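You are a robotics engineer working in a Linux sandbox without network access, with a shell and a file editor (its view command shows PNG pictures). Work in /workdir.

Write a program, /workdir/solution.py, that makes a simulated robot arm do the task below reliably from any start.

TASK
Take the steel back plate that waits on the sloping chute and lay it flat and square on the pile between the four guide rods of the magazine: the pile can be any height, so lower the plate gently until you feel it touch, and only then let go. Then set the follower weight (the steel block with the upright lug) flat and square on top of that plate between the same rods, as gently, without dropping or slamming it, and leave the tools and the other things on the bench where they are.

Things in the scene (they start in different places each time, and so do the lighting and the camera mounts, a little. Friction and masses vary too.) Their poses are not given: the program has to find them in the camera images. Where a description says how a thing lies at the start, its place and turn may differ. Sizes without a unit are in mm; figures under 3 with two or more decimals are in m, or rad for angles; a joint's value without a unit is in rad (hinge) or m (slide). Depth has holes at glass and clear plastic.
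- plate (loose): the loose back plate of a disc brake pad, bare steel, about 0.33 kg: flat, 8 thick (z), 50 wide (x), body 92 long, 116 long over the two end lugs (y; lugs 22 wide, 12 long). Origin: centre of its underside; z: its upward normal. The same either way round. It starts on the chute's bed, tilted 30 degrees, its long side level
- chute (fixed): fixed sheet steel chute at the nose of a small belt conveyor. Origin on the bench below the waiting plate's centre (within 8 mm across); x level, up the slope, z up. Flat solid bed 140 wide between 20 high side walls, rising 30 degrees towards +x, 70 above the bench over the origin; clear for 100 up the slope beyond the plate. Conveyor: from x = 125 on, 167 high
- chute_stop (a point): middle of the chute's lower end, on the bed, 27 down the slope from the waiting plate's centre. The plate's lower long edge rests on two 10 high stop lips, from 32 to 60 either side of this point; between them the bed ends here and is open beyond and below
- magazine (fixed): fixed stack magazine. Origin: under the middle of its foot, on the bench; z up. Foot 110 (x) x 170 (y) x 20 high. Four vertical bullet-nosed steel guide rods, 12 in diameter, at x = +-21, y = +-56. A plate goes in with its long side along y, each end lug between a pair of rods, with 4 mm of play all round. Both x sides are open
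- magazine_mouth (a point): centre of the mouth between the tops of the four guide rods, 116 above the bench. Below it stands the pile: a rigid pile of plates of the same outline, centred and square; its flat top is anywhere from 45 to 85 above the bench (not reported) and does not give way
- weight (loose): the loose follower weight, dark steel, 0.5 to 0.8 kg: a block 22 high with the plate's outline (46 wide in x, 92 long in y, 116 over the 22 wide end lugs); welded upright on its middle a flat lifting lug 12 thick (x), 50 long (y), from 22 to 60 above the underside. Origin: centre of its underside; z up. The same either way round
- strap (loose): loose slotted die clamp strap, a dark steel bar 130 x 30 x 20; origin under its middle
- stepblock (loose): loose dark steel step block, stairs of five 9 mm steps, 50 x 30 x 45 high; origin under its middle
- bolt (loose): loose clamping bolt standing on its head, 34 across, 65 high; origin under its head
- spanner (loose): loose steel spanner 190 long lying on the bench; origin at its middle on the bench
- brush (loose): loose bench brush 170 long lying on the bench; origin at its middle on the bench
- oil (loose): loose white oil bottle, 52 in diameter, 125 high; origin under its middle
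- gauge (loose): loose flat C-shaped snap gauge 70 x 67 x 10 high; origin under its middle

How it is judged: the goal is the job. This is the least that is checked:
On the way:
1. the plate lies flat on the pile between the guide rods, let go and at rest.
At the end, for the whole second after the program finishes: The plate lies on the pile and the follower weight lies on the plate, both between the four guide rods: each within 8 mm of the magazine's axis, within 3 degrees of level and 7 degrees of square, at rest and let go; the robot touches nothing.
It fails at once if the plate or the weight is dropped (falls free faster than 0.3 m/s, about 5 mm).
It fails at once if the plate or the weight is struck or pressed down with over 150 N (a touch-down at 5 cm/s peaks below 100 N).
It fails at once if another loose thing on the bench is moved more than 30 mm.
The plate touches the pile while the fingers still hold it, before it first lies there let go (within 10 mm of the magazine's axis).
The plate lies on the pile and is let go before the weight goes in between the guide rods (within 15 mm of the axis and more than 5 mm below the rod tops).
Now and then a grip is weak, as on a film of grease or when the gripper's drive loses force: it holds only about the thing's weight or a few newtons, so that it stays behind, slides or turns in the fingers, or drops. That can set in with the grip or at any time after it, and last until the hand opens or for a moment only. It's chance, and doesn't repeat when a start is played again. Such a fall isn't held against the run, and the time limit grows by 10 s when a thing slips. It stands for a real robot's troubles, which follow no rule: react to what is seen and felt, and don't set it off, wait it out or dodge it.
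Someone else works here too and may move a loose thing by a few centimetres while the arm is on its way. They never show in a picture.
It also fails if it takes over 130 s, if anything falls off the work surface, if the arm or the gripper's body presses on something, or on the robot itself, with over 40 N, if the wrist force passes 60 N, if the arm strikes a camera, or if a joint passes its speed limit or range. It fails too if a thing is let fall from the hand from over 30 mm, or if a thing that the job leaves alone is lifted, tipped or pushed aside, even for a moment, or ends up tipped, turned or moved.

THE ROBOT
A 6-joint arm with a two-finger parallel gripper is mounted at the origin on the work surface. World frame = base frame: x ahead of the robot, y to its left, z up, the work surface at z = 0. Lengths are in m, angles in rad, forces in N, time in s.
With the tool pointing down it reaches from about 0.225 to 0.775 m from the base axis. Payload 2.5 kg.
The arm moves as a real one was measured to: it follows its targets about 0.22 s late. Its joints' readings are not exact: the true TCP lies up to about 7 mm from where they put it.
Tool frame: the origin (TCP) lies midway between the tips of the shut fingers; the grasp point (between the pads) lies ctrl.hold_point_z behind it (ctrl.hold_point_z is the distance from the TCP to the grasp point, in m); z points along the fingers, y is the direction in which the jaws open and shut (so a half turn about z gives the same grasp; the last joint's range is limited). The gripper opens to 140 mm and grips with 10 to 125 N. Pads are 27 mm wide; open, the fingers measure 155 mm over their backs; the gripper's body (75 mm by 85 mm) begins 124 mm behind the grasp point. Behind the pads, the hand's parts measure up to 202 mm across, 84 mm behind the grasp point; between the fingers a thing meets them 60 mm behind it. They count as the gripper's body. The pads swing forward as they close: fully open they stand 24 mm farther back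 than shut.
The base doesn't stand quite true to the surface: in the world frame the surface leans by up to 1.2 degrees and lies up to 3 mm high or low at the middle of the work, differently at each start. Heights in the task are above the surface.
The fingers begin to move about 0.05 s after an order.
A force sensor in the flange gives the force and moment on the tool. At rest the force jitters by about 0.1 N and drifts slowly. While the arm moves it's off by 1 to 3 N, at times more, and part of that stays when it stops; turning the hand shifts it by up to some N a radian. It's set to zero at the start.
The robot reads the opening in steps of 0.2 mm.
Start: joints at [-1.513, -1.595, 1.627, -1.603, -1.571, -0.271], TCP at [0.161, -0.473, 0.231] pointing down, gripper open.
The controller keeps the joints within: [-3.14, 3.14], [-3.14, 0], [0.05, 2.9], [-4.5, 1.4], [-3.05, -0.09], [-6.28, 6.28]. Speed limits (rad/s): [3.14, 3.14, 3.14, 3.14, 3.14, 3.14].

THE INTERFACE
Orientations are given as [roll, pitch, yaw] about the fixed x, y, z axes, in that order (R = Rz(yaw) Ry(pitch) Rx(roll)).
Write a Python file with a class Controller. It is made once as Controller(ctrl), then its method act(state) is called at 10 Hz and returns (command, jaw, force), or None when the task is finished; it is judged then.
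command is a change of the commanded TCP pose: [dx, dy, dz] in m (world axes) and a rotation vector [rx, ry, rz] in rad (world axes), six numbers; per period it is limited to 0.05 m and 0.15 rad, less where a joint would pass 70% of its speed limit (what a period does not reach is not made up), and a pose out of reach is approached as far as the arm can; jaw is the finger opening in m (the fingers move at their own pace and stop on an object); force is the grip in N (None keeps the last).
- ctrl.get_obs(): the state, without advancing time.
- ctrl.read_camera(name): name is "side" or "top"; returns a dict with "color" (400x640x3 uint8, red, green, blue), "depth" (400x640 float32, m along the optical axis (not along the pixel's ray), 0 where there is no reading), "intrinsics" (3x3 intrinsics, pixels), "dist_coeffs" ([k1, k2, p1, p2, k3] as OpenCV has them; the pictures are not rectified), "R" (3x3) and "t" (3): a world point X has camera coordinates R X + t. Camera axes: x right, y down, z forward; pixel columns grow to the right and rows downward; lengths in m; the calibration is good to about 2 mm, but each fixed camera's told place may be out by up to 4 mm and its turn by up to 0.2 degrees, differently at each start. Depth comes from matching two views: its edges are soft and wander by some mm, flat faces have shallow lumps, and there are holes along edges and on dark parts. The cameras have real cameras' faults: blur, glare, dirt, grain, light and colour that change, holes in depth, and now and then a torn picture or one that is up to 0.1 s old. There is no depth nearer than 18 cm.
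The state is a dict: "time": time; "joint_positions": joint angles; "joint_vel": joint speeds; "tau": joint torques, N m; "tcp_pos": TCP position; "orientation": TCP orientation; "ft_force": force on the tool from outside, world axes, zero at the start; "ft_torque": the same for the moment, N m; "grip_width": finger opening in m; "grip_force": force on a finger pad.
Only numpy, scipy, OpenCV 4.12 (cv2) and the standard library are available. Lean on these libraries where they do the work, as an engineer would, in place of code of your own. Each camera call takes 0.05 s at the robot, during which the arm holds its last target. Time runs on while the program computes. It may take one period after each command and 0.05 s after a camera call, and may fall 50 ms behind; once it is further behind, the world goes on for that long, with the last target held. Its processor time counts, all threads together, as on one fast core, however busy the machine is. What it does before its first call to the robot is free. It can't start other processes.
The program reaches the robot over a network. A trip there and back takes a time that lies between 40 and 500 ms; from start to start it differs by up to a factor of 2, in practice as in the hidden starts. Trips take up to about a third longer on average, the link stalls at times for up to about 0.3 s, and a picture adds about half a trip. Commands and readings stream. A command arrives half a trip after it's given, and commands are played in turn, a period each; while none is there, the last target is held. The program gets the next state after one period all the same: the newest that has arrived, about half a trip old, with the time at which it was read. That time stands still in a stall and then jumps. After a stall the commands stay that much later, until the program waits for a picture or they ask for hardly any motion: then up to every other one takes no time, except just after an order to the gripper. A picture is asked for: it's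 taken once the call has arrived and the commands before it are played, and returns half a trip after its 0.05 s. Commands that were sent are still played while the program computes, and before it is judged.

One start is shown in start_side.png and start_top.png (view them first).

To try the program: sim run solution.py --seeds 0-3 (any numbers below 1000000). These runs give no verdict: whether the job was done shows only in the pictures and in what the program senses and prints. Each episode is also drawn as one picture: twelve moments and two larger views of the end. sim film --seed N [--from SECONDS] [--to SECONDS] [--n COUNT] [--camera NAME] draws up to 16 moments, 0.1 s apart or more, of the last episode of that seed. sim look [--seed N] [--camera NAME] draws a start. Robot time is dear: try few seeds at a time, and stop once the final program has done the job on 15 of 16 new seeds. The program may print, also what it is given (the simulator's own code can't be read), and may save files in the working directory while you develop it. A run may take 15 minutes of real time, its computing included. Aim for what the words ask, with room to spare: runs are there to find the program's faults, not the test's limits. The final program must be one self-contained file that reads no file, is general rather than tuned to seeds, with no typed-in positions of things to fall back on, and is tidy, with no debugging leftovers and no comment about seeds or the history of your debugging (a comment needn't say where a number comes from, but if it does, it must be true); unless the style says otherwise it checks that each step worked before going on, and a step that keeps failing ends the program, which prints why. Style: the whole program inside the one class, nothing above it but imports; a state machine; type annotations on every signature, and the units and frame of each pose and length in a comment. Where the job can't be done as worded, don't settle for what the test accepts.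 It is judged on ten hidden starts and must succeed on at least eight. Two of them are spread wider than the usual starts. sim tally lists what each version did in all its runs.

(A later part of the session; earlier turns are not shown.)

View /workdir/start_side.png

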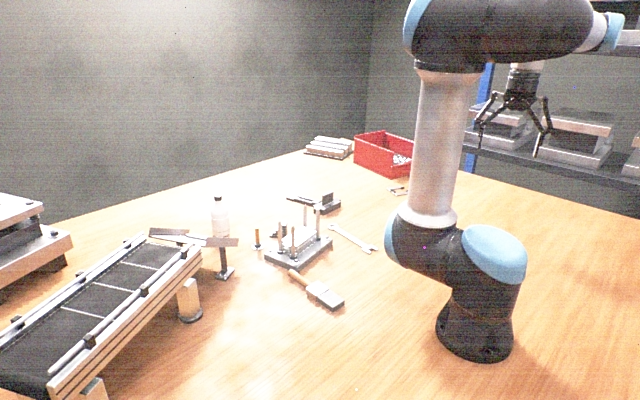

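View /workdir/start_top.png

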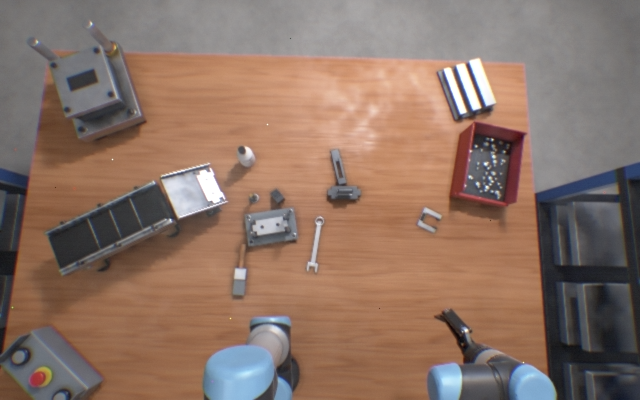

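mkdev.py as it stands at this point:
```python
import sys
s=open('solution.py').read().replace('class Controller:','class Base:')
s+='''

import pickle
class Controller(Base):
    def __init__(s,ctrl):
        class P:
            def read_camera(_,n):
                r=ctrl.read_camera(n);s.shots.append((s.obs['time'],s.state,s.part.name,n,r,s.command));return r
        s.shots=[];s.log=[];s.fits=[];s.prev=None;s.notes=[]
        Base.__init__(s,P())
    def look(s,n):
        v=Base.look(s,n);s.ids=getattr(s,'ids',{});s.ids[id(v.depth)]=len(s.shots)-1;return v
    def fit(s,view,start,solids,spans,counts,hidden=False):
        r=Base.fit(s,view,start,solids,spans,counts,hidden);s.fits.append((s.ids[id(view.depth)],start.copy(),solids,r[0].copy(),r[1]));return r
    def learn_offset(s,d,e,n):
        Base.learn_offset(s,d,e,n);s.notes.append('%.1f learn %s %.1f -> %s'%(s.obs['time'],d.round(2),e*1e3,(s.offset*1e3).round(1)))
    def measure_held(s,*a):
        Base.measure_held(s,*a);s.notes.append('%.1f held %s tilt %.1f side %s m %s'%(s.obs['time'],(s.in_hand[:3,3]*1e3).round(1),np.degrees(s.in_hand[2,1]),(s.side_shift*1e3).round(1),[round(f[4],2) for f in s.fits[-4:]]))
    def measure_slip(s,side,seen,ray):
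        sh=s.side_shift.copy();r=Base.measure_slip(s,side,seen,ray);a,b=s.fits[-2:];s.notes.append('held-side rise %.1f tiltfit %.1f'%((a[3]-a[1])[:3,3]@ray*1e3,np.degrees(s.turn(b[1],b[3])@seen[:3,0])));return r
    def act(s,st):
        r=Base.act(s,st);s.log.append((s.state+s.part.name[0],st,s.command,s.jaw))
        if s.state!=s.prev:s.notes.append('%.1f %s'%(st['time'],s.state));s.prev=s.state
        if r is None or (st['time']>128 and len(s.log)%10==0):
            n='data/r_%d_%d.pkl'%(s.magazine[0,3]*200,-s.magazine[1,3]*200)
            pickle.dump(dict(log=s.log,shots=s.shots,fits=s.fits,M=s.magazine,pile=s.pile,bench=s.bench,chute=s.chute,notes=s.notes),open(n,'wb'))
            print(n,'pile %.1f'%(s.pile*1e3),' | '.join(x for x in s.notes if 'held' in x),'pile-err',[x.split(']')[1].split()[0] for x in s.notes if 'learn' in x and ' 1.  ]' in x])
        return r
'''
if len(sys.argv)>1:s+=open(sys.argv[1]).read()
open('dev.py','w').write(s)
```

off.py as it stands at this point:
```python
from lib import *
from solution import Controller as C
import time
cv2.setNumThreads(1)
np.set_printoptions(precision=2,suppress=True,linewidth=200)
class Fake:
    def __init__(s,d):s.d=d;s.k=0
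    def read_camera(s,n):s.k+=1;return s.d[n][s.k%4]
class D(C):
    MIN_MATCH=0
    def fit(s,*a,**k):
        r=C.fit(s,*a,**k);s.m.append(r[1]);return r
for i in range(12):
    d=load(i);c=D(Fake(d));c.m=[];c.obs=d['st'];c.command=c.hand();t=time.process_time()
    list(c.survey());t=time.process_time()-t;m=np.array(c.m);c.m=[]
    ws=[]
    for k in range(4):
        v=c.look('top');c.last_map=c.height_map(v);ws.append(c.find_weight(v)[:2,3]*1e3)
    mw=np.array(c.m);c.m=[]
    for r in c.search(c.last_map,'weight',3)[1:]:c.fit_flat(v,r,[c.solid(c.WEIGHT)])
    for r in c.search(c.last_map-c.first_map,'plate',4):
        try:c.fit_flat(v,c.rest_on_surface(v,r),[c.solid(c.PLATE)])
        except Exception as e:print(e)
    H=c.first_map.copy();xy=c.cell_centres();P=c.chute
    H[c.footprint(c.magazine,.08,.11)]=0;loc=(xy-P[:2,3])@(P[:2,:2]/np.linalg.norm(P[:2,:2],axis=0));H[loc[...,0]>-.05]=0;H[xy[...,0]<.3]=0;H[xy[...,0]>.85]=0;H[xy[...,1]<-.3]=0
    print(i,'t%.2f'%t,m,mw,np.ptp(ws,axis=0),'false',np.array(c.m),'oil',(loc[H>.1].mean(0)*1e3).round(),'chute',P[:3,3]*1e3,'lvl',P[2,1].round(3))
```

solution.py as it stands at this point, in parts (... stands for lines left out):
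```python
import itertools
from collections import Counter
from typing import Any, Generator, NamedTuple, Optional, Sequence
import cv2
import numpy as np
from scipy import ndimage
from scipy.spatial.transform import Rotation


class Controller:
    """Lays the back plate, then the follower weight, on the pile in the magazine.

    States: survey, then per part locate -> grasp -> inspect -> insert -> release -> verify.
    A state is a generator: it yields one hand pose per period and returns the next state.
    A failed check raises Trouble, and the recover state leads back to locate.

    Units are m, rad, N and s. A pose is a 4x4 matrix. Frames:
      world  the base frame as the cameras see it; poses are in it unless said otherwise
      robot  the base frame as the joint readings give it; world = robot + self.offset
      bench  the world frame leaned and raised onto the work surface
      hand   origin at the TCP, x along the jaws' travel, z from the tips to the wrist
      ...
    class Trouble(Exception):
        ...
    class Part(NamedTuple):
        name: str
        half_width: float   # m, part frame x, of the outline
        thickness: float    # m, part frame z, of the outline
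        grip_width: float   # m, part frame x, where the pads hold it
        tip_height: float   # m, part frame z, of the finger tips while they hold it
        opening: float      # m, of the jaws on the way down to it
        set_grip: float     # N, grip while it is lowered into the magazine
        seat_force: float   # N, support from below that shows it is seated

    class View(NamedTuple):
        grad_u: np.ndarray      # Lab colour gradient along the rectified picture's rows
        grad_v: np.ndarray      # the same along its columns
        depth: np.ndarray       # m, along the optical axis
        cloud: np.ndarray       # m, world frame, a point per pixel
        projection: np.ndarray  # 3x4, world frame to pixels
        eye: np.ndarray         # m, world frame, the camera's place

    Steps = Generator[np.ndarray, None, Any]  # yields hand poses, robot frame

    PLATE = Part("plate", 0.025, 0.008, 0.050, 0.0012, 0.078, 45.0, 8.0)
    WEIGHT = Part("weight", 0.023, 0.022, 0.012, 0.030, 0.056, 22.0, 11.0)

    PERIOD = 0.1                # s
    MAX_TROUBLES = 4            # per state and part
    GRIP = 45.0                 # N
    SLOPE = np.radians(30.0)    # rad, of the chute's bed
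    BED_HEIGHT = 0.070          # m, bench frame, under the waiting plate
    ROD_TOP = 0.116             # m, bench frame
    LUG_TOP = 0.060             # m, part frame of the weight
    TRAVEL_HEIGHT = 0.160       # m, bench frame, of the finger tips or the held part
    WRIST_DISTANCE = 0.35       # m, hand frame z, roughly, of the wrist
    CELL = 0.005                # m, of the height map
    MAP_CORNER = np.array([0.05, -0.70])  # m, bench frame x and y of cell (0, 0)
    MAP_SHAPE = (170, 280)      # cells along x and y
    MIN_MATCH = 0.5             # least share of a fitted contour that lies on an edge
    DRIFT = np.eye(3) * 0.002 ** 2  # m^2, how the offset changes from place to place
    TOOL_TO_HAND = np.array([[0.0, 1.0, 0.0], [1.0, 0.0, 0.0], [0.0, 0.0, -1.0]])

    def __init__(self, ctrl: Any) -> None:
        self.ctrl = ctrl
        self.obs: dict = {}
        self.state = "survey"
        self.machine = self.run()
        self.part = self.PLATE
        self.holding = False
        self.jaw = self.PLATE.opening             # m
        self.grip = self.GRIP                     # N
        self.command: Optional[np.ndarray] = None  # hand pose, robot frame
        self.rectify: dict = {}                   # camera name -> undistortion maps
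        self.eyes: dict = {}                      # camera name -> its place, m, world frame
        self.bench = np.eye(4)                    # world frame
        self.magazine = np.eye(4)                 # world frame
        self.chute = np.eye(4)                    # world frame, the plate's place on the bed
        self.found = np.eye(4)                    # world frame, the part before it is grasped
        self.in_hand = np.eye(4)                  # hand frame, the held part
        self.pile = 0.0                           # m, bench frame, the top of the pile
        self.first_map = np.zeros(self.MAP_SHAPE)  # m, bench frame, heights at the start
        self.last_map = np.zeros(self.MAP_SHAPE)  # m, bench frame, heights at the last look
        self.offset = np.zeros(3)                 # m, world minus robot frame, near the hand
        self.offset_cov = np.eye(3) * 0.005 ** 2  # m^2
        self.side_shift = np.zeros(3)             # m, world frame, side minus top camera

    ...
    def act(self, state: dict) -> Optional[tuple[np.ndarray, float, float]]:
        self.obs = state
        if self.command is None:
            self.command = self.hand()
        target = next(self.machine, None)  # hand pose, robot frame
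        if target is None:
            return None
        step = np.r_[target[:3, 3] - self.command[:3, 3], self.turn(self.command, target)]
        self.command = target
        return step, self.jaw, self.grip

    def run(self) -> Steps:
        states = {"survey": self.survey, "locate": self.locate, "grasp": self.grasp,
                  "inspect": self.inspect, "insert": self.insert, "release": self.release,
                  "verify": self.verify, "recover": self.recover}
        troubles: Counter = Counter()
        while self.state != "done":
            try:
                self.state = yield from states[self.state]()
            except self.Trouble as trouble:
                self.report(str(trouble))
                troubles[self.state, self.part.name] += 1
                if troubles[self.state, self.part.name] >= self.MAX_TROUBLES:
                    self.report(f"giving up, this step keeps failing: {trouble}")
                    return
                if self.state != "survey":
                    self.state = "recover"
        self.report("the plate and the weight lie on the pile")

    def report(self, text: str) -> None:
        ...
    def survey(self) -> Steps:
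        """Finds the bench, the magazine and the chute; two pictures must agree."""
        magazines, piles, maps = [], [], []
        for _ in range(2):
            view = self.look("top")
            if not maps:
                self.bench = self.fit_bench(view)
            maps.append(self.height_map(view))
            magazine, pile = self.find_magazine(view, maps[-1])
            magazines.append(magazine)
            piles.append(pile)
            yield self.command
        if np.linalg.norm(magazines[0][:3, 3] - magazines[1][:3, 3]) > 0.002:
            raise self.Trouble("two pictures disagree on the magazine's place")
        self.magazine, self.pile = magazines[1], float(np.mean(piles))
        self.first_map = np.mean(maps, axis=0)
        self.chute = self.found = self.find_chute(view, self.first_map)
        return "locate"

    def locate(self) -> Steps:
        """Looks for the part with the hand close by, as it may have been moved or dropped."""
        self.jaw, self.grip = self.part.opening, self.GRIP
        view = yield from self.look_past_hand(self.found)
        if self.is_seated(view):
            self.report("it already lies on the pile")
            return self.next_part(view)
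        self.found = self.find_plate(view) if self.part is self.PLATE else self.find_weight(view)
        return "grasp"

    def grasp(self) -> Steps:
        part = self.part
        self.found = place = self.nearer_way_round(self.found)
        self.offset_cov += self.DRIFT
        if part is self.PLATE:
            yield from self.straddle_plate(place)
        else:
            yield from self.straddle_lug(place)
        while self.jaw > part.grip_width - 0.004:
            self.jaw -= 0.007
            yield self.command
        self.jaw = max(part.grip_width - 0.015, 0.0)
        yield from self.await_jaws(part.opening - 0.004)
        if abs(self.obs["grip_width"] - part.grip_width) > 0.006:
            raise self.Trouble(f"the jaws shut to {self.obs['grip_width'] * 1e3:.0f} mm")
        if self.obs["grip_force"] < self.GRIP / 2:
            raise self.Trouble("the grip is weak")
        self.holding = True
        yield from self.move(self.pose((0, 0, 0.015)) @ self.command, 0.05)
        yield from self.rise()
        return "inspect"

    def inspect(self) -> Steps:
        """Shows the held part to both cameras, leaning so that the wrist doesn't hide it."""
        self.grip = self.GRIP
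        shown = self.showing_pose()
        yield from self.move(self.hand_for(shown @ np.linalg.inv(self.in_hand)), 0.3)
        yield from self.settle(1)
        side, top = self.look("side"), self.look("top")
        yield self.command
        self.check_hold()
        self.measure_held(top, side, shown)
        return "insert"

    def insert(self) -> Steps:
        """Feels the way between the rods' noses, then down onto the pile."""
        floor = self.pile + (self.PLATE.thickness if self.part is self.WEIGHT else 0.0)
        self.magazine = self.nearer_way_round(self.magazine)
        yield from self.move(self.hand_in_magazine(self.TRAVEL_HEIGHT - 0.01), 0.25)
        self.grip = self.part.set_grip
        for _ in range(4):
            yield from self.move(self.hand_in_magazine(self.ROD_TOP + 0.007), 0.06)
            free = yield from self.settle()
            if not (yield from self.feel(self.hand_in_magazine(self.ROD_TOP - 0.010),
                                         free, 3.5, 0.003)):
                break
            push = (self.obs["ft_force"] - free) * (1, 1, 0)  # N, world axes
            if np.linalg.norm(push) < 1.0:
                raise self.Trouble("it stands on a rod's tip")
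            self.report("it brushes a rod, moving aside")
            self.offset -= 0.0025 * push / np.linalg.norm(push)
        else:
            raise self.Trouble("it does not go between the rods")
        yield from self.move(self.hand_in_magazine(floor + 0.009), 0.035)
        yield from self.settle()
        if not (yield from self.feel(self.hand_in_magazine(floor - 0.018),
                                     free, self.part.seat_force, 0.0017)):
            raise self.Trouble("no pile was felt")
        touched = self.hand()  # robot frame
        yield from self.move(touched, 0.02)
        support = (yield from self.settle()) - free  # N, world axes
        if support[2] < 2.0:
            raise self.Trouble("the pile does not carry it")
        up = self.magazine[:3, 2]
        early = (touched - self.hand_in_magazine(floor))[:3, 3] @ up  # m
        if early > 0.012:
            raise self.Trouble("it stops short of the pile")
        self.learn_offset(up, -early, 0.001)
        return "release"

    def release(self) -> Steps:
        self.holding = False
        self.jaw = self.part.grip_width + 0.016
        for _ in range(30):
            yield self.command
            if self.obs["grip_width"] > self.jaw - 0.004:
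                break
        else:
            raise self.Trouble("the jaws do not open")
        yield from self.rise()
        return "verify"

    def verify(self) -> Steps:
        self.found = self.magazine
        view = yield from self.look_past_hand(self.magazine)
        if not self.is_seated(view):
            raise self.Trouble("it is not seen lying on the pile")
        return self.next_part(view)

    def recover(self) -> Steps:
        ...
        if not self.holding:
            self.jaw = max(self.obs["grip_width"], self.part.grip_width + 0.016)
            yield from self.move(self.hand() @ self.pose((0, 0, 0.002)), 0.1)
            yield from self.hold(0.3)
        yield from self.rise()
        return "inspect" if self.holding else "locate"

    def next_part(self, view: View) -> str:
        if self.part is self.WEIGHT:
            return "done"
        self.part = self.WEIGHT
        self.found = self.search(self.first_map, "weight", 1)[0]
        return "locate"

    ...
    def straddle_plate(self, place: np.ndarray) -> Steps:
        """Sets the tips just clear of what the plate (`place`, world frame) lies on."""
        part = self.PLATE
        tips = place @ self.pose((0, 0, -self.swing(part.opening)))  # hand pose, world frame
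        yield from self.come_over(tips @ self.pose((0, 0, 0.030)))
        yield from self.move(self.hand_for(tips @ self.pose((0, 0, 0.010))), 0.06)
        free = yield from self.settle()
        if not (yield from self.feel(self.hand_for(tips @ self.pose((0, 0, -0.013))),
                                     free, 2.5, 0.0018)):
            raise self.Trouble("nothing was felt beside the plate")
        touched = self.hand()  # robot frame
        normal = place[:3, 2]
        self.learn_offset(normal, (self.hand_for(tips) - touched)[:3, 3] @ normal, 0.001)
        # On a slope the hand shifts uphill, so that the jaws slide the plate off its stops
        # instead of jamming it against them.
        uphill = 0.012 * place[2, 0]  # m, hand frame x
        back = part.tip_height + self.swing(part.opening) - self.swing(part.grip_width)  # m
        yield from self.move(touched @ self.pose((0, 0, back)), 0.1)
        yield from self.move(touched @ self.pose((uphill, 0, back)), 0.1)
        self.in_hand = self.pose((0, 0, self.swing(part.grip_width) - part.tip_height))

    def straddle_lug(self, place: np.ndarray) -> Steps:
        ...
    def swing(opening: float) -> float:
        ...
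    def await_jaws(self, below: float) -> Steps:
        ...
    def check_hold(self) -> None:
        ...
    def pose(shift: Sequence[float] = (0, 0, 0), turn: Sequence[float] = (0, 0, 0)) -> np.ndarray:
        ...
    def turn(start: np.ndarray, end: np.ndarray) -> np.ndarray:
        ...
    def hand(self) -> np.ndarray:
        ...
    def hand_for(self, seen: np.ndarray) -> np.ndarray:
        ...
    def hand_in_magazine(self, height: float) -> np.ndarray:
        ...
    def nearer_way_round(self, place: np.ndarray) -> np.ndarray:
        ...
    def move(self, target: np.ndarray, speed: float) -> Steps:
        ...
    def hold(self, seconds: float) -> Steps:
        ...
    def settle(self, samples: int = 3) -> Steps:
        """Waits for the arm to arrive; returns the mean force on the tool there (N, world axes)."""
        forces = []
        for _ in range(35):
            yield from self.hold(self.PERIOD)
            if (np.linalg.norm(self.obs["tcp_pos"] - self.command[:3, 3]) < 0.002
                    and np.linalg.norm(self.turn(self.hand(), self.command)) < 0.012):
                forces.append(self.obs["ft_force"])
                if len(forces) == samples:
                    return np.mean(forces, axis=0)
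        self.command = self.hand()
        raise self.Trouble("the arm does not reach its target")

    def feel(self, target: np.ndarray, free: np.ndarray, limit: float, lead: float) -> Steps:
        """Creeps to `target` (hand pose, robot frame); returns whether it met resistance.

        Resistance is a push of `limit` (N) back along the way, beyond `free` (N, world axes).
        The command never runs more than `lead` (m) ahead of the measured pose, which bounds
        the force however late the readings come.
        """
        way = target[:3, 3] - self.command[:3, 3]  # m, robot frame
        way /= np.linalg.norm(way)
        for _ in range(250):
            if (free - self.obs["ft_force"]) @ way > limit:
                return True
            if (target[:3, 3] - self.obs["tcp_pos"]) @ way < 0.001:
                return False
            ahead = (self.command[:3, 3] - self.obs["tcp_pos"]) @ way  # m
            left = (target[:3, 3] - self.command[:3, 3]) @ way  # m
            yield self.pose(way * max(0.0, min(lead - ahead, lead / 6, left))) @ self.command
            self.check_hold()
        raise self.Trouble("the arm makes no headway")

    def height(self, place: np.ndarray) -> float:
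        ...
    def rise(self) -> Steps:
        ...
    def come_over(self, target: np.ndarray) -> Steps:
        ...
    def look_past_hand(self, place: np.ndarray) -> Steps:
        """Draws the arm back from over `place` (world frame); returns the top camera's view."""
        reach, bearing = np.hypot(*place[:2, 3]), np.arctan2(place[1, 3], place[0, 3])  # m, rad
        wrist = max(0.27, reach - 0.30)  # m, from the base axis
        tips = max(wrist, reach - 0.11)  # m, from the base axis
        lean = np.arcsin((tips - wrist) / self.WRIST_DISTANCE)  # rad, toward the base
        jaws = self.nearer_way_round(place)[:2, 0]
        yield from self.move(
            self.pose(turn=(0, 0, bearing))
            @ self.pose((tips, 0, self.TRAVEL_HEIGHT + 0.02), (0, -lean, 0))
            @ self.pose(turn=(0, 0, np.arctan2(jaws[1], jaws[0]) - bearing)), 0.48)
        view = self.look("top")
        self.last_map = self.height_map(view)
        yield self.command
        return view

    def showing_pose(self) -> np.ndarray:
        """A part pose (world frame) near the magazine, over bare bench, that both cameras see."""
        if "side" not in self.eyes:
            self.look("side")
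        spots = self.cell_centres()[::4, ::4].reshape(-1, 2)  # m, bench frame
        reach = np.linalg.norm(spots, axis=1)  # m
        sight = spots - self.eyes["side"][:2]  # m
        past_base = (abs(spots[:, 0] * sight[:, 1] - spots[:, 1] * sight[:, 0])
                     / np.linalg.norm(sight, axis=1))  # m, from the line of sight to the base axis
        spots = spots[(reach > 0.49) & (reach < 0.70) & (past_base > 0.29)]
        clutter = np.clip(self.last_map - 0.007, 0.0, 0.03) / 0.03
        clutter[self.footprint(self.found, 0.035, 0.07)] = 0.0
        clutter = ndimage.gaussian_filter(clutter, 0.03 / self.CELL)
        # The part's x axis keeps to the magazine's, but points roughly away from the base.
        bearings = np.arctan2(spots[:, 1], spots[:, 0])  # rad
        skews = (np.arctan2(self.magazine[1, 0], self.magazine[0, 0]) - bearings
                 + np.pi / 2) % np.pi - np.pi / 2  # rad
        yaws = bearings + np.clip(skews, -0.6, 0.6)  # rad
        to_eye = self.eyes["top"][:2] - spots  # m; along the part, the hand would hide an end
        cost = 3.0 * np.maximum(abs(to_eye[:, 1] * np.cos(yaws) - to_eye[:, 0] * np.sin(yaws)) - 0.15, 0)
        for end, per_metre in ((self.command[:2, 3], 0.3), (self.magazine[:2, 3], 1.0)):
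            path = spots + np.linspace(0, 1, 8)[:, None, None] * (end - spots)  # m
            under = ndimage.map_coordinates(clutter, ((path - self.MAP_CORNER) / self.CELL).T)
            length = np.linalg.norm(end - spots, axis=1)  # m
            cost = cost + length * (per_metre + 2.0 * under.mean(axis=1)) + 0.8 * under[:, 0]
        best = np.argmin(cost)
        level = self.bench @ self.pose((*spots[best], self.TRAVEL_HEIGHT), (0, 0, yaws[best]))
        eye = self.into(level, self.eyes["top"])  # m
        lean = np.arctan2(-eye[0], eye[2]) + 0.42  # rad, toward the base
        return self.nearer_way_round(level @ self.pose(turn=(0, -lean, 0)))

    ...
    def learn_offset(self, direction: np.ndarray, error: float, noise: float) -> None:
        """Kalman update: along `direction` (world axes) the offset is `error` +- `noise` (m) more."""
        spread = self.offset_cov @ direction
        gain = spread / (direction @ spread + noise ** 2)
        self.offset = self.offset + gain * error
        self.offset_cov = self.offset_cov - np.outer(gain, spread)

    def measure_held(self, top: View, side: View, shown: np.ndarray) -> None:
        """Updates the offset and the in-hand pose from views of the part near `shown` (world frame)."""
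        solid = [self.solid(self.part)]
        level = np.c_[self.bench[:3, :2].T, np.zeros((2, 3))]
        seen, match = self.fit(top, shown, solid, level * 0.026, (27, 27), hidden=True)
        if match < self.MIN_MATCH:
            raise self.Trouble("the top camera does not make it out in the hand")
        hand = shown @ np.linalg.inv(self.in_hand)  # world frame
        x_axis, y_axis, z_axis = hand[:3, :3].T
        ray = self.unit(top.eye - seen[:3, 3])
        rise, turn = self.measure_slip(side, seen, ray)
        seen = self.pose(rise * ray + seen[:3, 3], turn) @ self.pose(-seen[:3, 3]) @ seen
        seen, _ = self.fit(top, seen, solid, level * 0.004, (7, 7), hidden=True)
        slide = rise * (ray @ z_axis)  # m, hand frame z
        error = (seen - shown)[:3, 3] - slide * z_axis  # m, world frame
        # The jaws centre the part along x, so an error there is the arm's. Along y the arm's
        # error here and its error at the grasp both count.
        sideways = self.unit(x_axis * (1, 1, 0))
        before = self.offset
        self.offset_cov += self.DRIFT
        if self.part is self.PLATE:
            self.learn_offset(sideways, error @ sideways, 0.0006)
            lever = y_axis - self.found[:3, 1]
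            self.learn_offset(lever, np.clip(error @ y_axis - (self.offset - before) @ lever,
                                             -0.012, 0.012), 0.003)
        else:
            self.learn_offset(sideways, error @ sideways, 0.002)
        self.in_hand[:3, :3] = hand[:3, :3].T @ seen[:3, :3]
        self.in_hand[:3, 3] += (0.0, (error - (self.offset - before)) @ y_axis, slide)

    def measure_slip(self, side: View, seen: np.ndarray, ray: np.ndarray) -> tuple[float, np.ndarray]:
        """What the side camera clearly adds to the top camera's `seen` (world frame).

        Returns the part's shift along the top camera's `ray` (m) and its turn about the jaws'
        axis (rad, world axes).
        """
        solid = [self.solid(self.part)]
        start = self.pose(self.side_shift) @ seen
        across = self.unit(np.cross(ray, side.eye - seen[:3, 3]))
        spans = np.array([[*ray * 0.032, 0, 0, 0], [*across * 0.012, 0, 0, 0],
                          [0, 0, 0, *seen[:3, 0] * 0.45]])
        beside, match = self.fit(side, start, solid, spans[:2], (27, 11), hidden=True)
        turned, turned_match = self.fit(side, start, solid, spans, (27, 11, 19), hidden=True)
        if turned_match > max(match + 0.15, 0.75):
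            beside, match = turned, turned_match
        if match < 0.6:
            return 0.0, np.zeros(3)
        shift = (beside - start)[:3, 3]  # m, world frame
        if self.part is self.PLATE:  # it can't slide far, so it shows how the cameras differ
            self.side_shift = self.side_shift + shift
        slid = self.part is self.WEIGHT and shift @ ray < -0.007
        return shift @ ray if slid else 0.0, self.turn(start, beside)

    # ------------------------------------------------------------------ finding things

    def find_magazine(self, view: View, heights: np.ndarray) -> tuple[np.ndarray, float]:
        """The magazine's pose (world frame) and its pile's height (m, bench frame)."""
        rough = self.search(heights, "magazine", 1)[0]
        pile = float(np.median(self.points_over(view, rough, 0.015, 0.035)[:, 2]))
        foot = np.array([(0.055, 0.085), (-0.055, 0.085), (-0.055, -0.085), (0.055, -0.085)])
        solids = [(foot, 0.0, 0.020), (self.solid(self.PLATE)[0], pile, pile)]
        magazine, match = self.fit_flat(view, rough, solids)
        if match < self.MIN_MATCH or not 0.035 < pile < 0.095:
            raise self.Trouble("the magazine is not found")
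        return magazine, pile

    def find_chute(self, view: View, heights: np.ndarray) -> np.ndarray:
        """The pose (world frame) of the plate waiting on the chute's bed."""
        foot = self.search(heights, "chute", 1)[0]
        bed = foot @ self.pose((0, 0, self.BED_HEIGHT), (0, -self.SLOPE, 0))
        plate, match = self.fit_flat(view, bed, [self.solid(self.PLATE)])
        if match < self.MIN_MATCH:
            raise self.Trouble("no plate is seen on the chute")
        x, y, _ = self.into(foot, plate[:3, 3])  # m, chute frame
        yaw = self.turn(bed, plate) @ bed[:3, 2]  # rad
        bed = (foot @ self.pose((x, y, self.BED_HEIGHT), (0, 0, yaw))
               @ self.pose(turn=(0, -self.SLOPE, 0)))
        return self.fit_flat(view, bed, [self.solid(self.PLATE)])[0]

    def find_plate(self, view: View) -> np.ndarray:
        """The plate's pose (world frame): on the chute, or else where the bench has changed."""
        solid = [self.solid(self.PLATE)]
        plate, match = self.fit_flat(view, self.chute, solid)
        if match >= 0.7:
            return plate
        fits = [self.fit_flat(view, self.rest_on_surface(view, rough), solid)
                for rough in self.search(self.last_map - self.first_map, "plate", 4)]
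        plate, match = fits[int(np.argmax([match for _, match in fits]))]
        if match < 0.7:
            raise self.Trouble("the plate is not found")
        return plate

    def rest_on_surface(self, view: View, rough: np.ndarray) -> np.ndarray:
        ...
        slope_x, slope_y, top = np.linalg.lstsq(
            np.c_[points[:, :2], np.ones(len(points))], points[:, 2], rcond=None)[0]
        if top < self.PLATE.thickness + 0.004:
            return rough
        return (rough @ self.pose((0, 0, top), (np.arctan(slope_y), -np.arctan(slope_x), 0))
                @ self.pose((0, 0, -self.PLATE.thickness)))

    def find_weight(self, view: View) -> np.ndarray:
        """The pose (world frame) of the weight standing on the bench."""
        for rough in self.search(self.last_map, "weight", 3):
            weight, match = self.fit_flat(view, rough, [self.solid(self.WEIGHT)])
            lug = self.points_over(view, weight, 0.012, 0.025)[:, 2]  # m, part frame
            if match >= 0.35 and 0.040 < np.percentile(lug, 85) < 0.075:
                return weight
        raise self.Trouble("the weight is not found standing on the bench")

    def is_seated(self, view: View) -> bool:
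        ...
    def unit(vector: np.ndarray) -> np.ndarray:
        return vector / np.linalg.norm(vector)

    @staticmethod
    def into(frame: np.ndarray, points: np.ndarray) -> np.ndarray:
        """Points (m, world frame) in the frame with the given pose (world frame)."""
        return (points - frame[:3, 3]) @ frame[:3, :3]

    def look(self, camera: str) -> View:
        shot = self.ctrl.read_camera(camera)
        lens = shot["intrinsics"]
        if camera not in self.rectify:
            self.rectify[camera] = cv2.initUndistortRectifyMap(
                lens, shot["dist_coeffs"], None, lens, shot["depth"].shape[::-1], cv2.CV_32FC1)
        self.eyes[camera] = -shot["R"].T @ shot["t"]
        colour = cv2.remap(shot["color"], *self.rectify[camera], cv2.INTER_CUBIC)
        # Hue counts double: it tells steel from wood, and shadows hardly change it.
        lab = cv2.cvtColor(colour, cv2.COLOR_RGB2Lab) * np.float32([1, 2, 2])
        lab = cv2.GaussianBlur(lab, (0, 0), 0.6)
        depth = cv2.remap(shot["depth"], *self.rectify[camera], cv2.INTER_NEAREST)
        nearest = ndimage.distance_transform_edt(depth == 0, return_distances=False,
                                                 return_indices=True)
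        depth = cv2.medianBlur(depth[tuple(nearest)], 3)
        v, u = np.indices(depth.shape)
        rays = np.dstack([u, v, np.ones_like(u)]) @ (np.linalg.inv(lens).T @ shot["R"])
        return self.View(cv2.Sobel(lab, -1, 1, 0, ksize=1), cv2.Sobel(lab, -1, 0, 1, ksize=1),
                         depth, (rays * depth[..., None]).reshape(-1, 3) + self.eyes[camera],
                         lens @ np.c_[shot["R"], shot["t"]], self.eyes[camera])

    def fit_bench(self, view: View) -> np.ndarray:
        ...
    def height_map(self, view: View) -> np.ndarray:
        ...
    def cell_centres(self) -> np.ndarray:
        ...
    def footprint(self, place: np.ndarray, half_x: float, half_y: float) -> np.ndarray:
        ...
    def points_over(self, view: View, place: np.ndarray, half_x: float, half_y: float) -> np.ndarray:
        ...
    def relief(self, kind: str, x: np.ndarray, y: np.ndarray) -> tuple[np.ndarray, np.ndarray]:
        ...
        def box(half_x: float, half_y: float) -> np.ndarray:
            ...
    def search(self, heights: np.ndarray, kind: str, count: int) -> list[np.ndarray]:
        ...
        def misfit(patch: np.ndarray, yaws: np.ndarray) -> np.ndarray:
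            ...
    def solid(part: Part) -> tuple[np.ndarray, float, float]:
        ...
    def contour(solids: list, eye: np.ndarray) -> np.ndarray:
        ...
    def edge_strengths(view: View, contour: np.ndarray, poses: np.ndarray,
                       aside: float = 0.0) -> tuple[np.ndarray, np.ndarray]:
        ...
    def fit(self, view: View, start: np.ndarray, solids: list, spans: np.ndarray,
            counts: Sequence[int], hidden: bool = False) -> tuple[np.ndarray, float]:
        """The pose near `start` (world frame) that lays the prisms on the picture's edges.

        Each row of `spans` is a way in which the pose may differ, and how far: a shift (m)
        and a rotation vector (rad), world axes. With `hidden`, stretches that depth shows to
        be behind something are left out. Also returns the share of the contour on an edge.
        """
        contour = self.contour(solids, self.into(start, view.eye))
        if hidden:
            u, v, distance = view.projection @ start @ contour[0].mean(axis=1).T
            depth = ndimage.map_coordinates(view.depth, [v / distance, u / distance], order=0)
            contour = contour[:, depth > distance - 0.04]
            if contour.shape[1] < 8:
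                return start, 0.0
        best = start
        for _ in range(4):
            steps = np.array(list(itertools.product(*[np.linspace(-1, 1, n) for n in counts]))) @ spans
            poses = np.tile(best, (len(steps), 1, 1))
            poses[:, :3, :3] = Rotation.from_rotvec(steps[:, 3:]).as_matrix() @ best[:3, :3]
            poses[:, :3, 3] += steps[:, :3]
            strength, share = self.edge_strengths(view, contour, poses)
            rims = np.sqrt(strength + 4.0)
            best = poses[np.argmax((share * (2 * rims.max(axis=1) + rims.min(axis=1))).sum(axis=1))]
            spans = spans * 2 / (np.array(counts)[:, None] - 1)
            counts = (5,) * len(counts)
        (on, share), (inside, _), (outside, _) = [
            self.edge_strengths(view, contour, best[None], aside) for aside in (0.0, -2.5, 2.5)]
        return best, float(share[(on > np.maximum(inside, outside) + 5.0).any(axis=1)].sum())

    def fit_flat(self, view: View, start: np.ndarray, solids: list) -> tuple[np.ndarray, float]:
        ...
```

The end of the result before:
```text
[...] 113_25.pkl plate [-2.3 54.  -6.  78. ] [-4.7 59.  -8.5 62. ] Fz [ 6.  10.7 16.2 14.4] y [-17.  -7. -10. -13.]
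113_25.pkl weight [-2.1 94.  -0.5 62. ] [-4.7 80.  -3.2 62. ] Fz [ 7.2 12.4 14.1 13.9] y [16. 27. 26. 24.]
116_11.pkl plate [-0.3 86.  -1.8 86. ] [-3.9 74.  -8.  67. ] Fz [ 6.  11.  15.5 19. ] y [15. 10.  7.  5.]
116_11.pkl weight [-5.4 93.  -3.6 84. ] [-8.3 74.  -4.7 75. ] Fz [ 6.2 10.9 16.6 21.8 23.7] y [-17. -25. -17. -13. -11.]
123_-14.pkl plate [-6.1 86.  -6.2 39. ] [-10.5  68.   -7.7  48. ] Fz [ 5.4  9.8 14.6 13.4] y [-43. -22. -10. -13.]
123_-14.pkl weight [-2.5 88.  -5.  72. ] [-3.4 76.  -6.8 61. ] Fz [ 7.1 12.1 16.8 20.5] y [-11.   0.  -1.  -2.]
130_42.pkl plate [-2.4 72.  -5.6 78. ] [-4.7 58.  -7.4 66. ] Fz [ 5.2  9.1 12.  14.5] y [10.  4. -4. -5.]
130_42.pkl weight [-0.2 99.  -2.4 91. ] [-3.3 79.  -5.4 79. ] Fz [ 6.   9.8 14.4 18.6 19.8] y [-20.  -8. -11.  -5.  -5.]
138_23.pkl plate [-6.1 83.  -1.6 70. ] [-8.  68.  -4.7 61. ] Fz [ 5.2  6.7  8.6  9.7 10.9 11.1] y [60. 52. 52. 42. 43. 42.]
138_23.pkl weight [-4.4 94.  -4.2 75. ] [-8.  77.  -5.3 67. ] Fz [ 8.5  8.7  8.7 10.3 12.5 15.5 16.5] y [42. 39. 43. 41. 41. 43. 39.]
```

```bash
cd /workdir; cat > ed.py <<'E'
s=open('solution.py').read()
def rep(a,b,new):
    global s
    i=s.index(a);j=s.index(b,i);s=s[:i]+new+s[j:]
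def sub(a,b):
    global s
    assert s.count(a)==1,(a,s.count(a))
    s=s.replace(a,b)
def save():open('solution.py','w').write(s)
E
python3 - <<'E'
exec(open('ed.py').read())
sub("set_grip: float     # N, grip while it is lowered into the magazine","grip: float         # N")
sub("0.056, 22.0, 11.0)","0.056, 35.0, 11.0)")
sub("    GRIP = 45.0                 # N\n","")
sub("    CELL = 0.005 ","    SENSOR_DISTANCE = 0.30      # m, hand frame z, roughly, of the force sensor\n    CELL = 0.005 ")
sub("        self.grip = self.GRIP                     # N\n","")
rep("        self.rectify: dict","        self.bench = np.eye","""        self.rectify: tuple = ()                  # the top camera's undistortion maps
        self.eye = np.zeros(3)                    # m, world frame, the top camera's place
        self.troubles: Counter = Counter()        # by state and part
""")
sub("        self.side_shift = np.zeros(3)             # m, world frame, side minus top camera\n","        self.grip_along = 0.0                     # m, part frame y, where the pads take it\n")
sub("return step, self.jaw, self.grip","return step, self.jaw, self.part.grip")
sub("        troubles: Counter = Counter()\n        while","        while")
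s=s.replace("                troubles[self.state","                self.troubles[self.state").replace("if troubles[","if self.troubles[")
s=s.replace('self.look("top")\n','self.look()\n')
rep("        self.jaw, self.grip = self.part.opening","    def grasp(",'''        self.jaw = self.part.opening
        view = yield from self.look_past_hand(self.found)
        lost_at_magazine = np.linalg.norm((self.found - self.magazine)[:2, 3]) < 0.06
        if lost_at_magazine and self.is_seated(view):
            self.report("it has slipped into place on the pile")
            return self.next_part()
        self.found = self.find_plate(view) if self.part is self.PLATE else self.find_weight(view)
        return "grasp"

''')
sub("self.GRIP / 2","part.grip / 2")
rep('        """Shows the held part',"    def release(",'''        """Shows the held part to the camera, leaning so that the wrist doesn't hide it."""
        shown = self.showing_pose()
        yield from self.move(self.hand_for(shown @ np.linalg.inv(self.in_hand)), 0.3)
        yield from self.settle(1)
        view = self.look()
        yield self.command
        self.check_hold()
        self.measure_held(view, shown)
        return "insert"

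    def insert(self) -> Steps:
        """Feels the way between the rods' noses."""
        self.magazine = self.nearer_way_round(self.magazine)
        yield from self.move(self.hand_in_magazine(self.TRAVEL_HEIGHT - 0.01), 0.25)
        for _ in range(4):
            yield from self.move(self.hand_in_magazine(self.ROD_TOP + 0.007), 0.06)
            self.free = yield from self.settle()
            if not (yield from self.feel(self.hand_in_magazine(self.ROD_TOP - 0.010), 3.5, 0.003)):
                return "seat"
            push = self.load()[:3] * (1, 1, 0)  # N, world axes
            if np.linalg.norm(push) < 1.0:
                raise self.Trouble("it stands on a rod's tip")
            self.report("it brushes a rod, moving aside")
            self.offset = self.offset - 0.0025 * self.unit(push)
        raise self.Trouble("it does not go between the rods")

    def seat(self) -> Steps:
        """Lowers the part until the pile carries it, evenly at both ends."""
        part = self.part
        floor = self.pile + (self.PLATE.thickness if part is self.WEIGHT else 0.0)  # m, bench frame
        if part is self.PLATE:
            yield from self.move(self.hand_in_magazine(floor + 0.008), 0.035)
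            yield from self.settle(1)
        else:  # it may have slid down the long grip, so it is felt all the way
            yield from self.feel(self.hand_in_magazine(floor + 0.007), 5.0, 0.0035)
        for force in part.seat_force + np.arange(0.0, 12.0, 1.0):  # N
            if not (yield from self.feel(self.hand_in_magazine(floor - 0.018), force, 0.0017)):
                raise self.Trouble("no pile was felt")
            if abs(self.support_point()) < 0.03:
                break
        touched = self.hand()  # robot frame
        yield from self.move(touched, 0.02)
        yield from self.settle(7)
        if self.load()[2] < 2.0:
            raise self.Trouble("the pile does not carry it")
        up = self.magazine[:3, 2]
        early = (touched - self.hand_in_magazine(floor))[:3, 3] @ up  # m
        if early > 0.010:
            raise self.Trouble("it stops short of the pile")
        self.learn_offset(up, -early, 0.001)
        return "release"

''')
sub('"insert": self.insert, "release": self.release,\n                  "verify"','"insert": self.insert, "seat": self.seat,\n                  "release": self.release, "verify"')
sub("locate -> grasp -> inspect -> insert -> release -> verify.","for each part\n    locate -> grasp -> inspect -> insert -> seat -> release -> verify.")
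sub("then per part for each part","then for each part")
sub("A failed check raises Trouble, and the recover state leads back to locate.","A failed check raises Trouble, and recover leads back to locate or inspect.")
sub("        return self.next_part(view)\n\n    def recover","        return self.next_part()\n\n    def recover")
sub("def next_part(self, view: View)","def next_part(self)")
sub("        self.grip_along = 0.0 ","        self.free = np.zeros(6)                   # N and N m, world axes, read out of contact\n        self.grip_along = 0.0 ")
sub("tips = place @ self.pose((0, 0, -self.swing(part.opening)))  # hand pose, world frame","tips = place @ self.pose((0, self.grip_along, -self.swing(part.opening)))  # world frame")
rep("        free = yield from self.settle()\n        if not (yield from self.feel(self.hand_for(tips","            raise",'''        self.free = yield from self.settle()
        if not (yield from self.feel(self.hand_for(tips @ self.pose((0, 0, -0.013))), 2.5, 0.0018)):
''')
rep("        free = yield from self.settle()\n        if (yield","            raise",'''        self.free = yield from self.settle()
        if (yield from self.feel(self.hand_for(tips @ self.pose((0, 0, -0.005))), 3.0, 0.0025)):
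''')
sub("self.pose((0, 0, self.swing(part.grip_width) - part.tip_height))","self.pose((0, -self.grip_along, self.swing(part.grip_width) - part.tip_height))")
sub("        self.found = place = self.nearer_way_round(self.found)\n","        place = self.found  # world frame\n")
sub("self.found = self.find_plate(view) if self.part is self.PLATE else self.find_weight(view)\n",'''if self.part is self.PLATE:
            self.found = self.nearer_way_round(self.find_plate(view))
            self.grip_along = self.room_for_fingers(view, self.found)
        else:
            self.found = self.nearer_way_round(self.find_weight(view))
''')
sub('''returns the mean force on the tool there (N, world axes)."""
        forces = []''','''returns the mean force sensor reading there."""
        readings = []''')
rep('                forces.append(self.obs["ft_force"])','        self.command = self.hand()\n        raise','''                readings.append(self.wrench())
                if len(readings) == samples:
                    return np.mean(readings, axis=0)
''')
sub("    def feel(self, target: np.ndarray, free: np.ndarray, limit","""    def wrench(self) -> np.ndarray:
        \"\"\"The force (N) and moment (N m) that the sensor reads, world axes.\"\"\"
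        return np.r_[self.obs["ft_force"], self.obs["ft_torque"]]

    def load(self) -> np.ndarray:
        \"\"\"The force (N) and moment (N m) from contact alone, world axes.\"\"\"
        return self.wrench() - self.free

    def support_point(self) -> float:
        \"\"\"Where (m, part frame y) along its length the held part is borne from below.\"\"\"
        part = self.command @ self.in_hand  # robot frame
        arm = (part - self.command @ self.pose((0, 0, self.SENSOR_DISTANCE)))[:3, 3]  # m
        force, moment = self.load()[:3], self.load()[3:]
        return (moment - np.cross(arm, force)) @ part[:3, 0] / (force @ part[:3, 2])

    def feel(self, target: np.ndarray, limit""")
sub("back along the way, beyond `free` (N, world axes).\n        The command never runs more than `lead` (m) ahead of the measured pose, which bounds\n        the force however late the readings come.","back along the way. The command never runs more\n        than `lead` (m) ahead of the measured pose, which bounds the force however late the\n        readings come.")
sub('(free - self.obs["ft_force"]) @ way > limit','-self.load()[:3] @ way > limit')
sub('''        way = target[:3, 3] - self.command[:3, 3]  # m, robot frame
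        way /= np.linalg.norm(way)
''','''        way = -target[:3, 2] if not self.holding else -self.magazine[:3, 2]
''')
sub('"""Creeps to `target` (hand pose','"""Creeps down to `target` (hand pose')
sub("way = -target[:3, 2] if not self.holding else -self.magazine[:3, 2]","way = -(target @ self.in_hand if self.holding else target)[:3, 2]")
sub('''        reach, bearing = np.hypot(*place[:2, 3]), np.arctan2(place[1, 3], place[0, 3])  # m, rad
''','''        reach = np.hypot(*place[:2, 3])  # m
        # After a failed look the arm stands aside, in case it was in the way.
        aside = (0.0, -0.5, 0.5)[self.troubles[self.state, self.part.name] % 3]  # rad
        bearing = np.arctan2(place[1, 3], place[0, 3]) + aside  # rad
''')
rep('        """A part pose (world frame) near the magazine',"        clutter = np.clip",'''        """A part pose (world frame) over bare bench near the magazine, in the camera's view."""
        spots = self.cell_centres()[::4, ::4].reshape(-1, 2)  # m, bench frame
        reach = np.linalg.norm(spots, axis=1)  # m
        spots = spots[(reach > 0.48) & (reach < 0.68)]
''')
sub("clutter[self.footprint(self.found, 0.035, 0.07)] = 0.0","""if self.part is self.WEIGHT:
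            clutter[self.footprint(self.found, 0.035, 0.07)] = 0.0""")
s=s.replace('self.eyes["top"]','self.eye')
rep("    def measure_held(","        # The jaws centre",'''    def measure_held(self, view: View, shown: np.ndarray) -> None:
        """Updates the offset and the in-hand pose from a view of the part near `shown` (world frame)."""
        solid = [self.solid(self.part)]
        level = np.c_[self.bench[:3, :2].T, np.zeros((2, 3))]
        hand = shown @ np.linalg.inv(self.in_hand)  # world frame
        x_axis, y_axis, z_axis = hand[:3, :3].T
        seen, _ = self.fit(view, shown, solid, level * 0.030, (31, 31))
        slide, turn = self.measure_slip(view, seen)
        ray = self.unit(view.eye - seen[:3, 3])
        seen = self.pose(ray * slide / (ray @ z_axis)) @ seen @ self.pose(turn=(turn, 0, 0))
        seen, match = self.fit(view, seen, solid, level * 0.010, (13, 13))
        error = (seen - shown)[:3, 3] - slide * z_axis  # m, world frame
        sideways = self.unit(x_axis * (1, 1, 0))
        if match < self.MIN_MATCH or abs(error @ sideways) > 0.018:
            raise self.Trouble("the camera does not make it out in the hand")
''')
sub("        sideways = self.unit(x_axis * (1, 1, 0))\n        before","        before")
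rep("    def measure_slip(","    # ------------------------------------------------------------------ finding",'''    def measure_slip(self, view: View, seen: np.ndarray) -> tuple[float, float]:
        """How far depth shows the held part to have slipped from `seen` (world frame).

        Returns its slide (m, part frame z) and its turn about the jaws' axis (rad), each zero
        if it is within the noise of the depth.
        """
        points = self.into(seen, view.cloud) - (0, 0, self.part.thickness)  # m, from its top face
        points = points[(abs(points) < (0.017, 0.045, 0.045)).all(axis=1)]
        ends = [points[points[:, 1] * sign > 0.022] for sign in (-1, 1)]
        if min(map(len, ends)) < 12:
            return 0.0, 0.0
        low, high = [np.median(end, axis=0) for end in ends]
        slide = (low[2] + high[2]) / 2 + 0.003  # m; soft edges make a narrow face read low
        turn = np.arctan2(high[2] - low[2], high[1] - low[1])  # rad
        slid = self.part is self.WEIGHT and slide < -0.006
        return slide if slid else 0.0, turn if abs(turn) > 0.14 else 0.0

''')
rep("        if match >= 0.7:","    def find_weight(",'''        if match >= 0.6:
            return plate
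        change = self.last_map - self.first_map  # m
        for rough in self.search(change, "plate", 4):
            if np.median(change[self.footprint(rough, 0.02, 0.04)]) < 0.004:
                continue
            points = self.points_over(view, rough, 0.017, 0.040)  # m, frame of `rough`
            basis = np.c_[points[:, :2], np.ones(len(points))]
            plane = slope_x, slope_y, top = np.linalg.lstsq(basis, points[:, 2], rcond=None)[0]
            if np.std(basis @ plane - points[:, 2]) > 0.005:
                continue
            if top > self.PLATE.thickness + 0.005:  # it lies on something
                rough = (rough @ self.pose((0, 0, top), (np.arctan(slope_y), -np.arctan(slope_x), 0))
                         @ self.pose((0, 0, -self.PLATE.thickness)))
            plate, match = self.fit_flat(view, rough, solid)
            if match >= self.MIN_MATCH:
                return plate
        raise self.Trouble("the plate is not found")

    def room_for_fingers(self, view: View, plate: np.ndarray) -> float:
        """Where (m, part frame y) the open hand fits over the plate (pose in the world frame)."""
        points = self.into(plate, view.cloud)  # m, part frame
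        points = points[(abs(points) < (0.08, 0.08, 0.15)).all(axis=1)]
        x, z = abs(points[:, 0]), points[:, 2]
        in_the_way = ((x > 0.034) & (x < 0.052) & (z > 0.012)) | ((z > 0.06) & (x < z))
        places = (0.0, 0.012, -0.012, 0.024, -0.024)  # m
        for along in places:
            if np.count_nonzero(in_the_way & (abs(points[:, 1] - along) < 0.02)) < 8:
                return along
        raise self.Trouble("there is no room for the fingers beside the plate")

''')
sub("    def look(self, camera: str) -> View:\n        shot = self.ctrl.read_camera(camera)",'    def look(self) -> View:\n        shot = self.ctrl.read_camera("top")')
sub("if camera not in self.rectify:","if not self.rectify:")
s=s.replace("self.rectify[camera]","self.rectify").replace("self.eyes[camera]","self.eye")
sub("counts: Sequence[int], hidden: bool = False)","counts: Sequence[int])")
rep(" With `hidden`, stretches",'        """\n        contour'," Also returns the share of the contour that\n        lies on an edge, leaving out stretches that depth shows to be behind something.\n")
rep("        if hidden:","        best = start",'''        u, v, distance = view.projection @ start @ contour[0].mean(axis=1).T
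        depth = ndimage.map_coordinates(view.depth, [v / distance, u / distance], order=0)
        contour = contour[:, depth > distance - 0.06]
        if contour.shape[1] < 8:
            return start, 0.0
''')
save()
m=open('mkdev.py').read()
m=m.replace("def look(s,n):\n        v=Base.look(s,n)","def look(s):\n        v=Base.look(s)").replace(",hidden=False","").replace(",hidden)",")")
a=m.index("    def measure_slip");b=m.index("    def act(")
m=m[:a]+'''    def find_weight(s,v):
        r=Base.find_weight(s,v);s.notes.append('held: moved %.0f m %.2f'%(np.linalg.norm((r-s.found)[:2,3])*1e3,s.fits[-1][4]));return r
'''+m[b:]
m=m.replace(" side %s m"," m").replace("(s.side_shift*1e3).round(1),","").replace("s.fits[-4:]","s.fits[-1:]")
open('mkdev.py','w').write(m)
E
cat > off3.py <<'E'
import pickle,glob,numpy as np
from solution import *
for fn in sorted(glob.glob('data/r_*')):
    d=pickle.load(open(fn,'rb'));c=Controller(None);o=[]
    for sh in d['shots']:
        if sh[3]!='top' or sh[1] not in('locate','verify'):continue
        class F:
            def read_camera(s,n):return sh[4]
        c.ctrl=F();v=c.look();T,m=c.fit_flat(v,d['chute'],[c.solid(c.PLATE)]);o.append((sh[1][0]+sh[2][0],round(m,2)))
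        if o[-1][0]=='lp':
            try:o.append(c.room_for_fingers(v,T))
            except Exception as e:o.append(str(e))
    print(fn,o)
E
python3 off3.py; OMP_NUM_THREADS=1 python3 - <<'E'
exec(open('/workdir/off.py').read().replace("look('top')","look()").split("    for r in c.search(c.last_map,'weight'")[0]+"    print(i,m,mw)")
E
```

```text
data/r_102_22.pkl [('lp', 0.93), 0.0, ('vp', 0.11), ('lw', 0.11), ('vw', 0.11)]
data/r_105_47.pkl [('lp', 0.8), 0.0, ('vp', 0.43), ('lw', 0.41), ('vw', 0.54)]
data/r_112_6.pkl [('lp', 0.86), 0.0, ('vp', 0.35), ('lw', 0.26), ('vw', 0.26)]
data/r_113_25.pkl [('lp', 1.0), 0.0, ('vp', 0.31), ('lw', 0.31), ('vw', 0.36)]
data/r_116_11.pkl [('lp', 0.93), 0.0, ('vp', 0.36), ('lw', 0.29), ('vw', 0.36)]
data/r_123_-14.pkl [('lp', 0.86), 0.0, ('vp', 0.36), ('lw', 0.36), ('vw', 0.43)]
data/r_130_42.pkl [('lp', 0.76), 0.0, ('vp', 0.33), ('lw', 0.29), ('vw', 0.36)]
data/r_138_23.pkl [('lp', 0.93), 0.0, ('vp', 0.31), ('lw', 0.31), ('vw', 0.31)]
0 [0.89 0.89 0.93 0.93] [0.82 0.89 0.82 0.82]
1 [0.86 0.86 0.93 0.93] [0.64 0.64 0.64 0.64]
2 [0.92 0.92 0.86 0.86] [0.74 0.74 0.74 0.74]
3 [0.87 0.87 0.93 0.93] [0.85 0.78 0.85 0.89]
4 [0.88 0.88 0.76 0.76] [0.9  0.9  0.86 0.9 ]
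5 [0.79 0.82 0.83 0.86] [0.85 0.89 0.89 0.89]
6 [0.9 0.9 1.  1. ] [0.71 0.71 0.71 0.71]
7 [0.9 0.9 0.8 0.8] [0.89 0.89 0.89 0.89]
8 [0.99 1.   0.86 0.86] [0.89 0.82 1.   0.93]
9 [0.91 0.92 0.86 0.86] [0.75 0.75 0.75 0.78]
10 [0.83 0.86 1.   1.  ] [0.67 0.64 0.6  0.53]
11 [0.92 0.92 0.93 0.93] [0.46 0.49 0.53 0.53]
```

```bash
cd /workdir; python3 - <<'E'
exec(open('ed.py').read())
sub("        if match >= 0.6:","        if match >= 0.75 * self.chute_match:")
sub('''        if match < self.MIN_MATCH:
            raise self.Trouble("no plate''','''        if match < 0.35:
            raise self.Trouble("no plate''')
sub("        return self.fit_flat(view, bed, [self.solid(self.PLATE)])[0]","        return self.fit_flat(view, bed, [self.solid(self.PLATE)])")
sub('''heights: np.ndarray) -> np.ndarray:
        """The pose (world frame) of the plate waiting on the chute's bed."""''','''heights: np.ndarray) -> tuple[np.ndarray, float]:
        """The pose (world frame) of the plate waiting on the chute's bed, and how well it fits."""''')
sub("        self.chute = self.found = self.find_chute(view, self.first_map)\n","        self.chute, self.chute_match = self.find_chute(view, self.first_map)\n        self.found = self.chute\n")
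sub("        self.found = np.eye(4) ","        self.chute_match = 0.0                    # how well the plate's contour fitted there\n        self.found = np.eye(4) ")
save()
E
mkdir -p old; mv data/r_* old/; python3 mkdev.py; python3 -c "import dev" && sim run dev.py --seeds 7-14 2>&1 | grep -v drawn
```

```text
seed 7: ran (57.91 s, 0.38 s of it while the program computed)
  peaks (forces smoothed over 0.04 s; joint_speed as a share of its limit): {'wrist_N': 26.06, 'joint_speed': 0.51}
  printed:
      56.3 s  done weight: the plate and the weight lie on the pile
    data/r_113_25.pkl pile 84.0 16.1 held [0.  7.7 0.7] tilt -0.0 m [0.77] | held: moved 2 m 0.71 | 42.1 held [  0.   -0.4 -30. ] tilt -0.0 m [0.96] pile-err ['-3.0', '-0.3']
seed 8: ran (64.93 s, 0.41 s of it while the program computed)
  peaks (forces smoothed over 0.04 s; joint_speed as a share of its limit): {'wrist_N': 14.65, 'joint_speed': 0.44}
  printed:
      63.4 s  done weight: the plate and the weight lie on the pile
    data/r_112_61.pkl pile 54.0 18.8 held [ 0.  -0.7  0.7] tilt 0.0 m [0.92] | held: moved 4 m 0.68 | 45.5 held [  0.    0.2 -30. ] tilt 0.0 m [0.96] pile-err ['-4.1', '-2.5']
seed 9: ran (66.08 s, 0.36 s of it while the program computed)
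  peaks (forces smoothed over 0.04 s; joint_speed as a share of its limit): {'wrist_N': 14.55, 'joint_speed': 0.46}
  printed:
      64.5 s  done weight: the plate and the weight lie on the pile
    data/r_100_79.pkl pile 56.4 17.1 held [0.  5.9 0.7] tilt 0.0 m [0.8] | held: moved 6 m 0.84 | 45.5 held [  0.    2.8 -30. ] tilt -0.0 m [0.87] pile-err ['-3.6', '-1.1']
seed 10: ran (97.62 s, 0.44 s of it while the program computed)
  peaks (forces smoothed over 0.04 s; joint_speed as a share of its limit): {'wrist_N': 21.93, 'joint_speed': 0.42}
  printed:
      18.1 s  grasp plate: it slipped out of the fingers
      56.4 s  locate weight: the weight is not found standing on the bench
      95.8 s  done weight: the plate and the weight lie on the pile
    data/r_110_-12.pkl pile 49.8 37.1 held [0.  3.7 0.7] tilt -0.0 m [0.92] | held: moved 1 m 0.57 | 73.5 held [  0.   -2.5 -30. ] tilt 0.0 m [0.86] pile-err ['-3.1', '0.2']
seed 11: ran (33.83 s, 0.29 s of it while the program computed)
  peaks (forces smoothed over 0.04 s; joint_speed as a share of its limit): {'wrist_N': 48.16, 'joint_speed': 0.4}
  printed:
      25.8 s  insert plate: it stands on a rod's tip
      28.6 s  inspect plate: the camera does not make it out in the hand
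      29.8 s  inspect plate: the camera does not make it out in the hand
      31.0 s  inspect plate: the camera does not make it out in the hand
      32.2 s  inspect plate: the camera does not make it out in the hand
      32.2 s  inspect plate: giving up, this step keeps failing: the camera does not make it out in the hand
    data/r_98_64.pkl pile 71.5 22.7 held [  0.  -16.3   0.7] tilt 0.0 m [0.56] pile-err []
seed 12: ran (73.2 s, 0.41 s of it while the program computed)
  peaks (forces smoothed over 0.04 s; joint_speed as a share of its limit): {'wrist_N': 21.6, 'joint_speed': 0.52}
  printed:
      18.8 s  inspect plate: the camera does not make it out in the hand
      71.4 s  done weight: the plate and the weight lie on the pile
    data/r_119_-8.pkl pile 62.9 19.9 held [ 0.  -1.1  0.7] tilt -0.0 m [0.82] | held: moved 2 m 0.74 | 51.7 held [  0.    3.9 -30. ] tilt -0.0 m [0.96] pile-err ['-2.6', '0.3']
seed 13: ran (68.4 s, 0.37 s of it while the program computed)
  peaks (forces smoothed over 0.04 s; joint_speed as a share of its limit): {'wrist_N': 25.34, 'joint_speed': 0.46}
  printed:
      66.7 s  done weight: the plate and the weight lie on the pile
    data/r_131_19.pkl pile 64.8 19.8 held [ 0.  -0.1  0.7] tilt -0.0 m [0.96] | held: moved 1 m 0.82 | 49.2 held [  0.   -1.7 -30. ] tilt -0.0 m [0.88] pile-err ['-4.1', '-0.9']
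seed 14: ran (67.87 s, 0.33 s of it while the program computed)
  peaks (forces smoothed over 0.04 s; joint_speed as a share of its limit): {'wrist_N': 32.05, 'joint_speed': 0.46}
  printed:
      66.2 s  done weight: the plate and the weight lie on the pile
    data/r_104_44.pkl pile 52.5 17.9 held [0.  3.5 0.7] tilt 0.0 m [0.87] | held: moved 1 m 0.64 | 46.8 held [  0.   -3.1 -30. ] tilt 0.0 m [0.92] pile-err ['-2.2', '-1.0']
8 run
```

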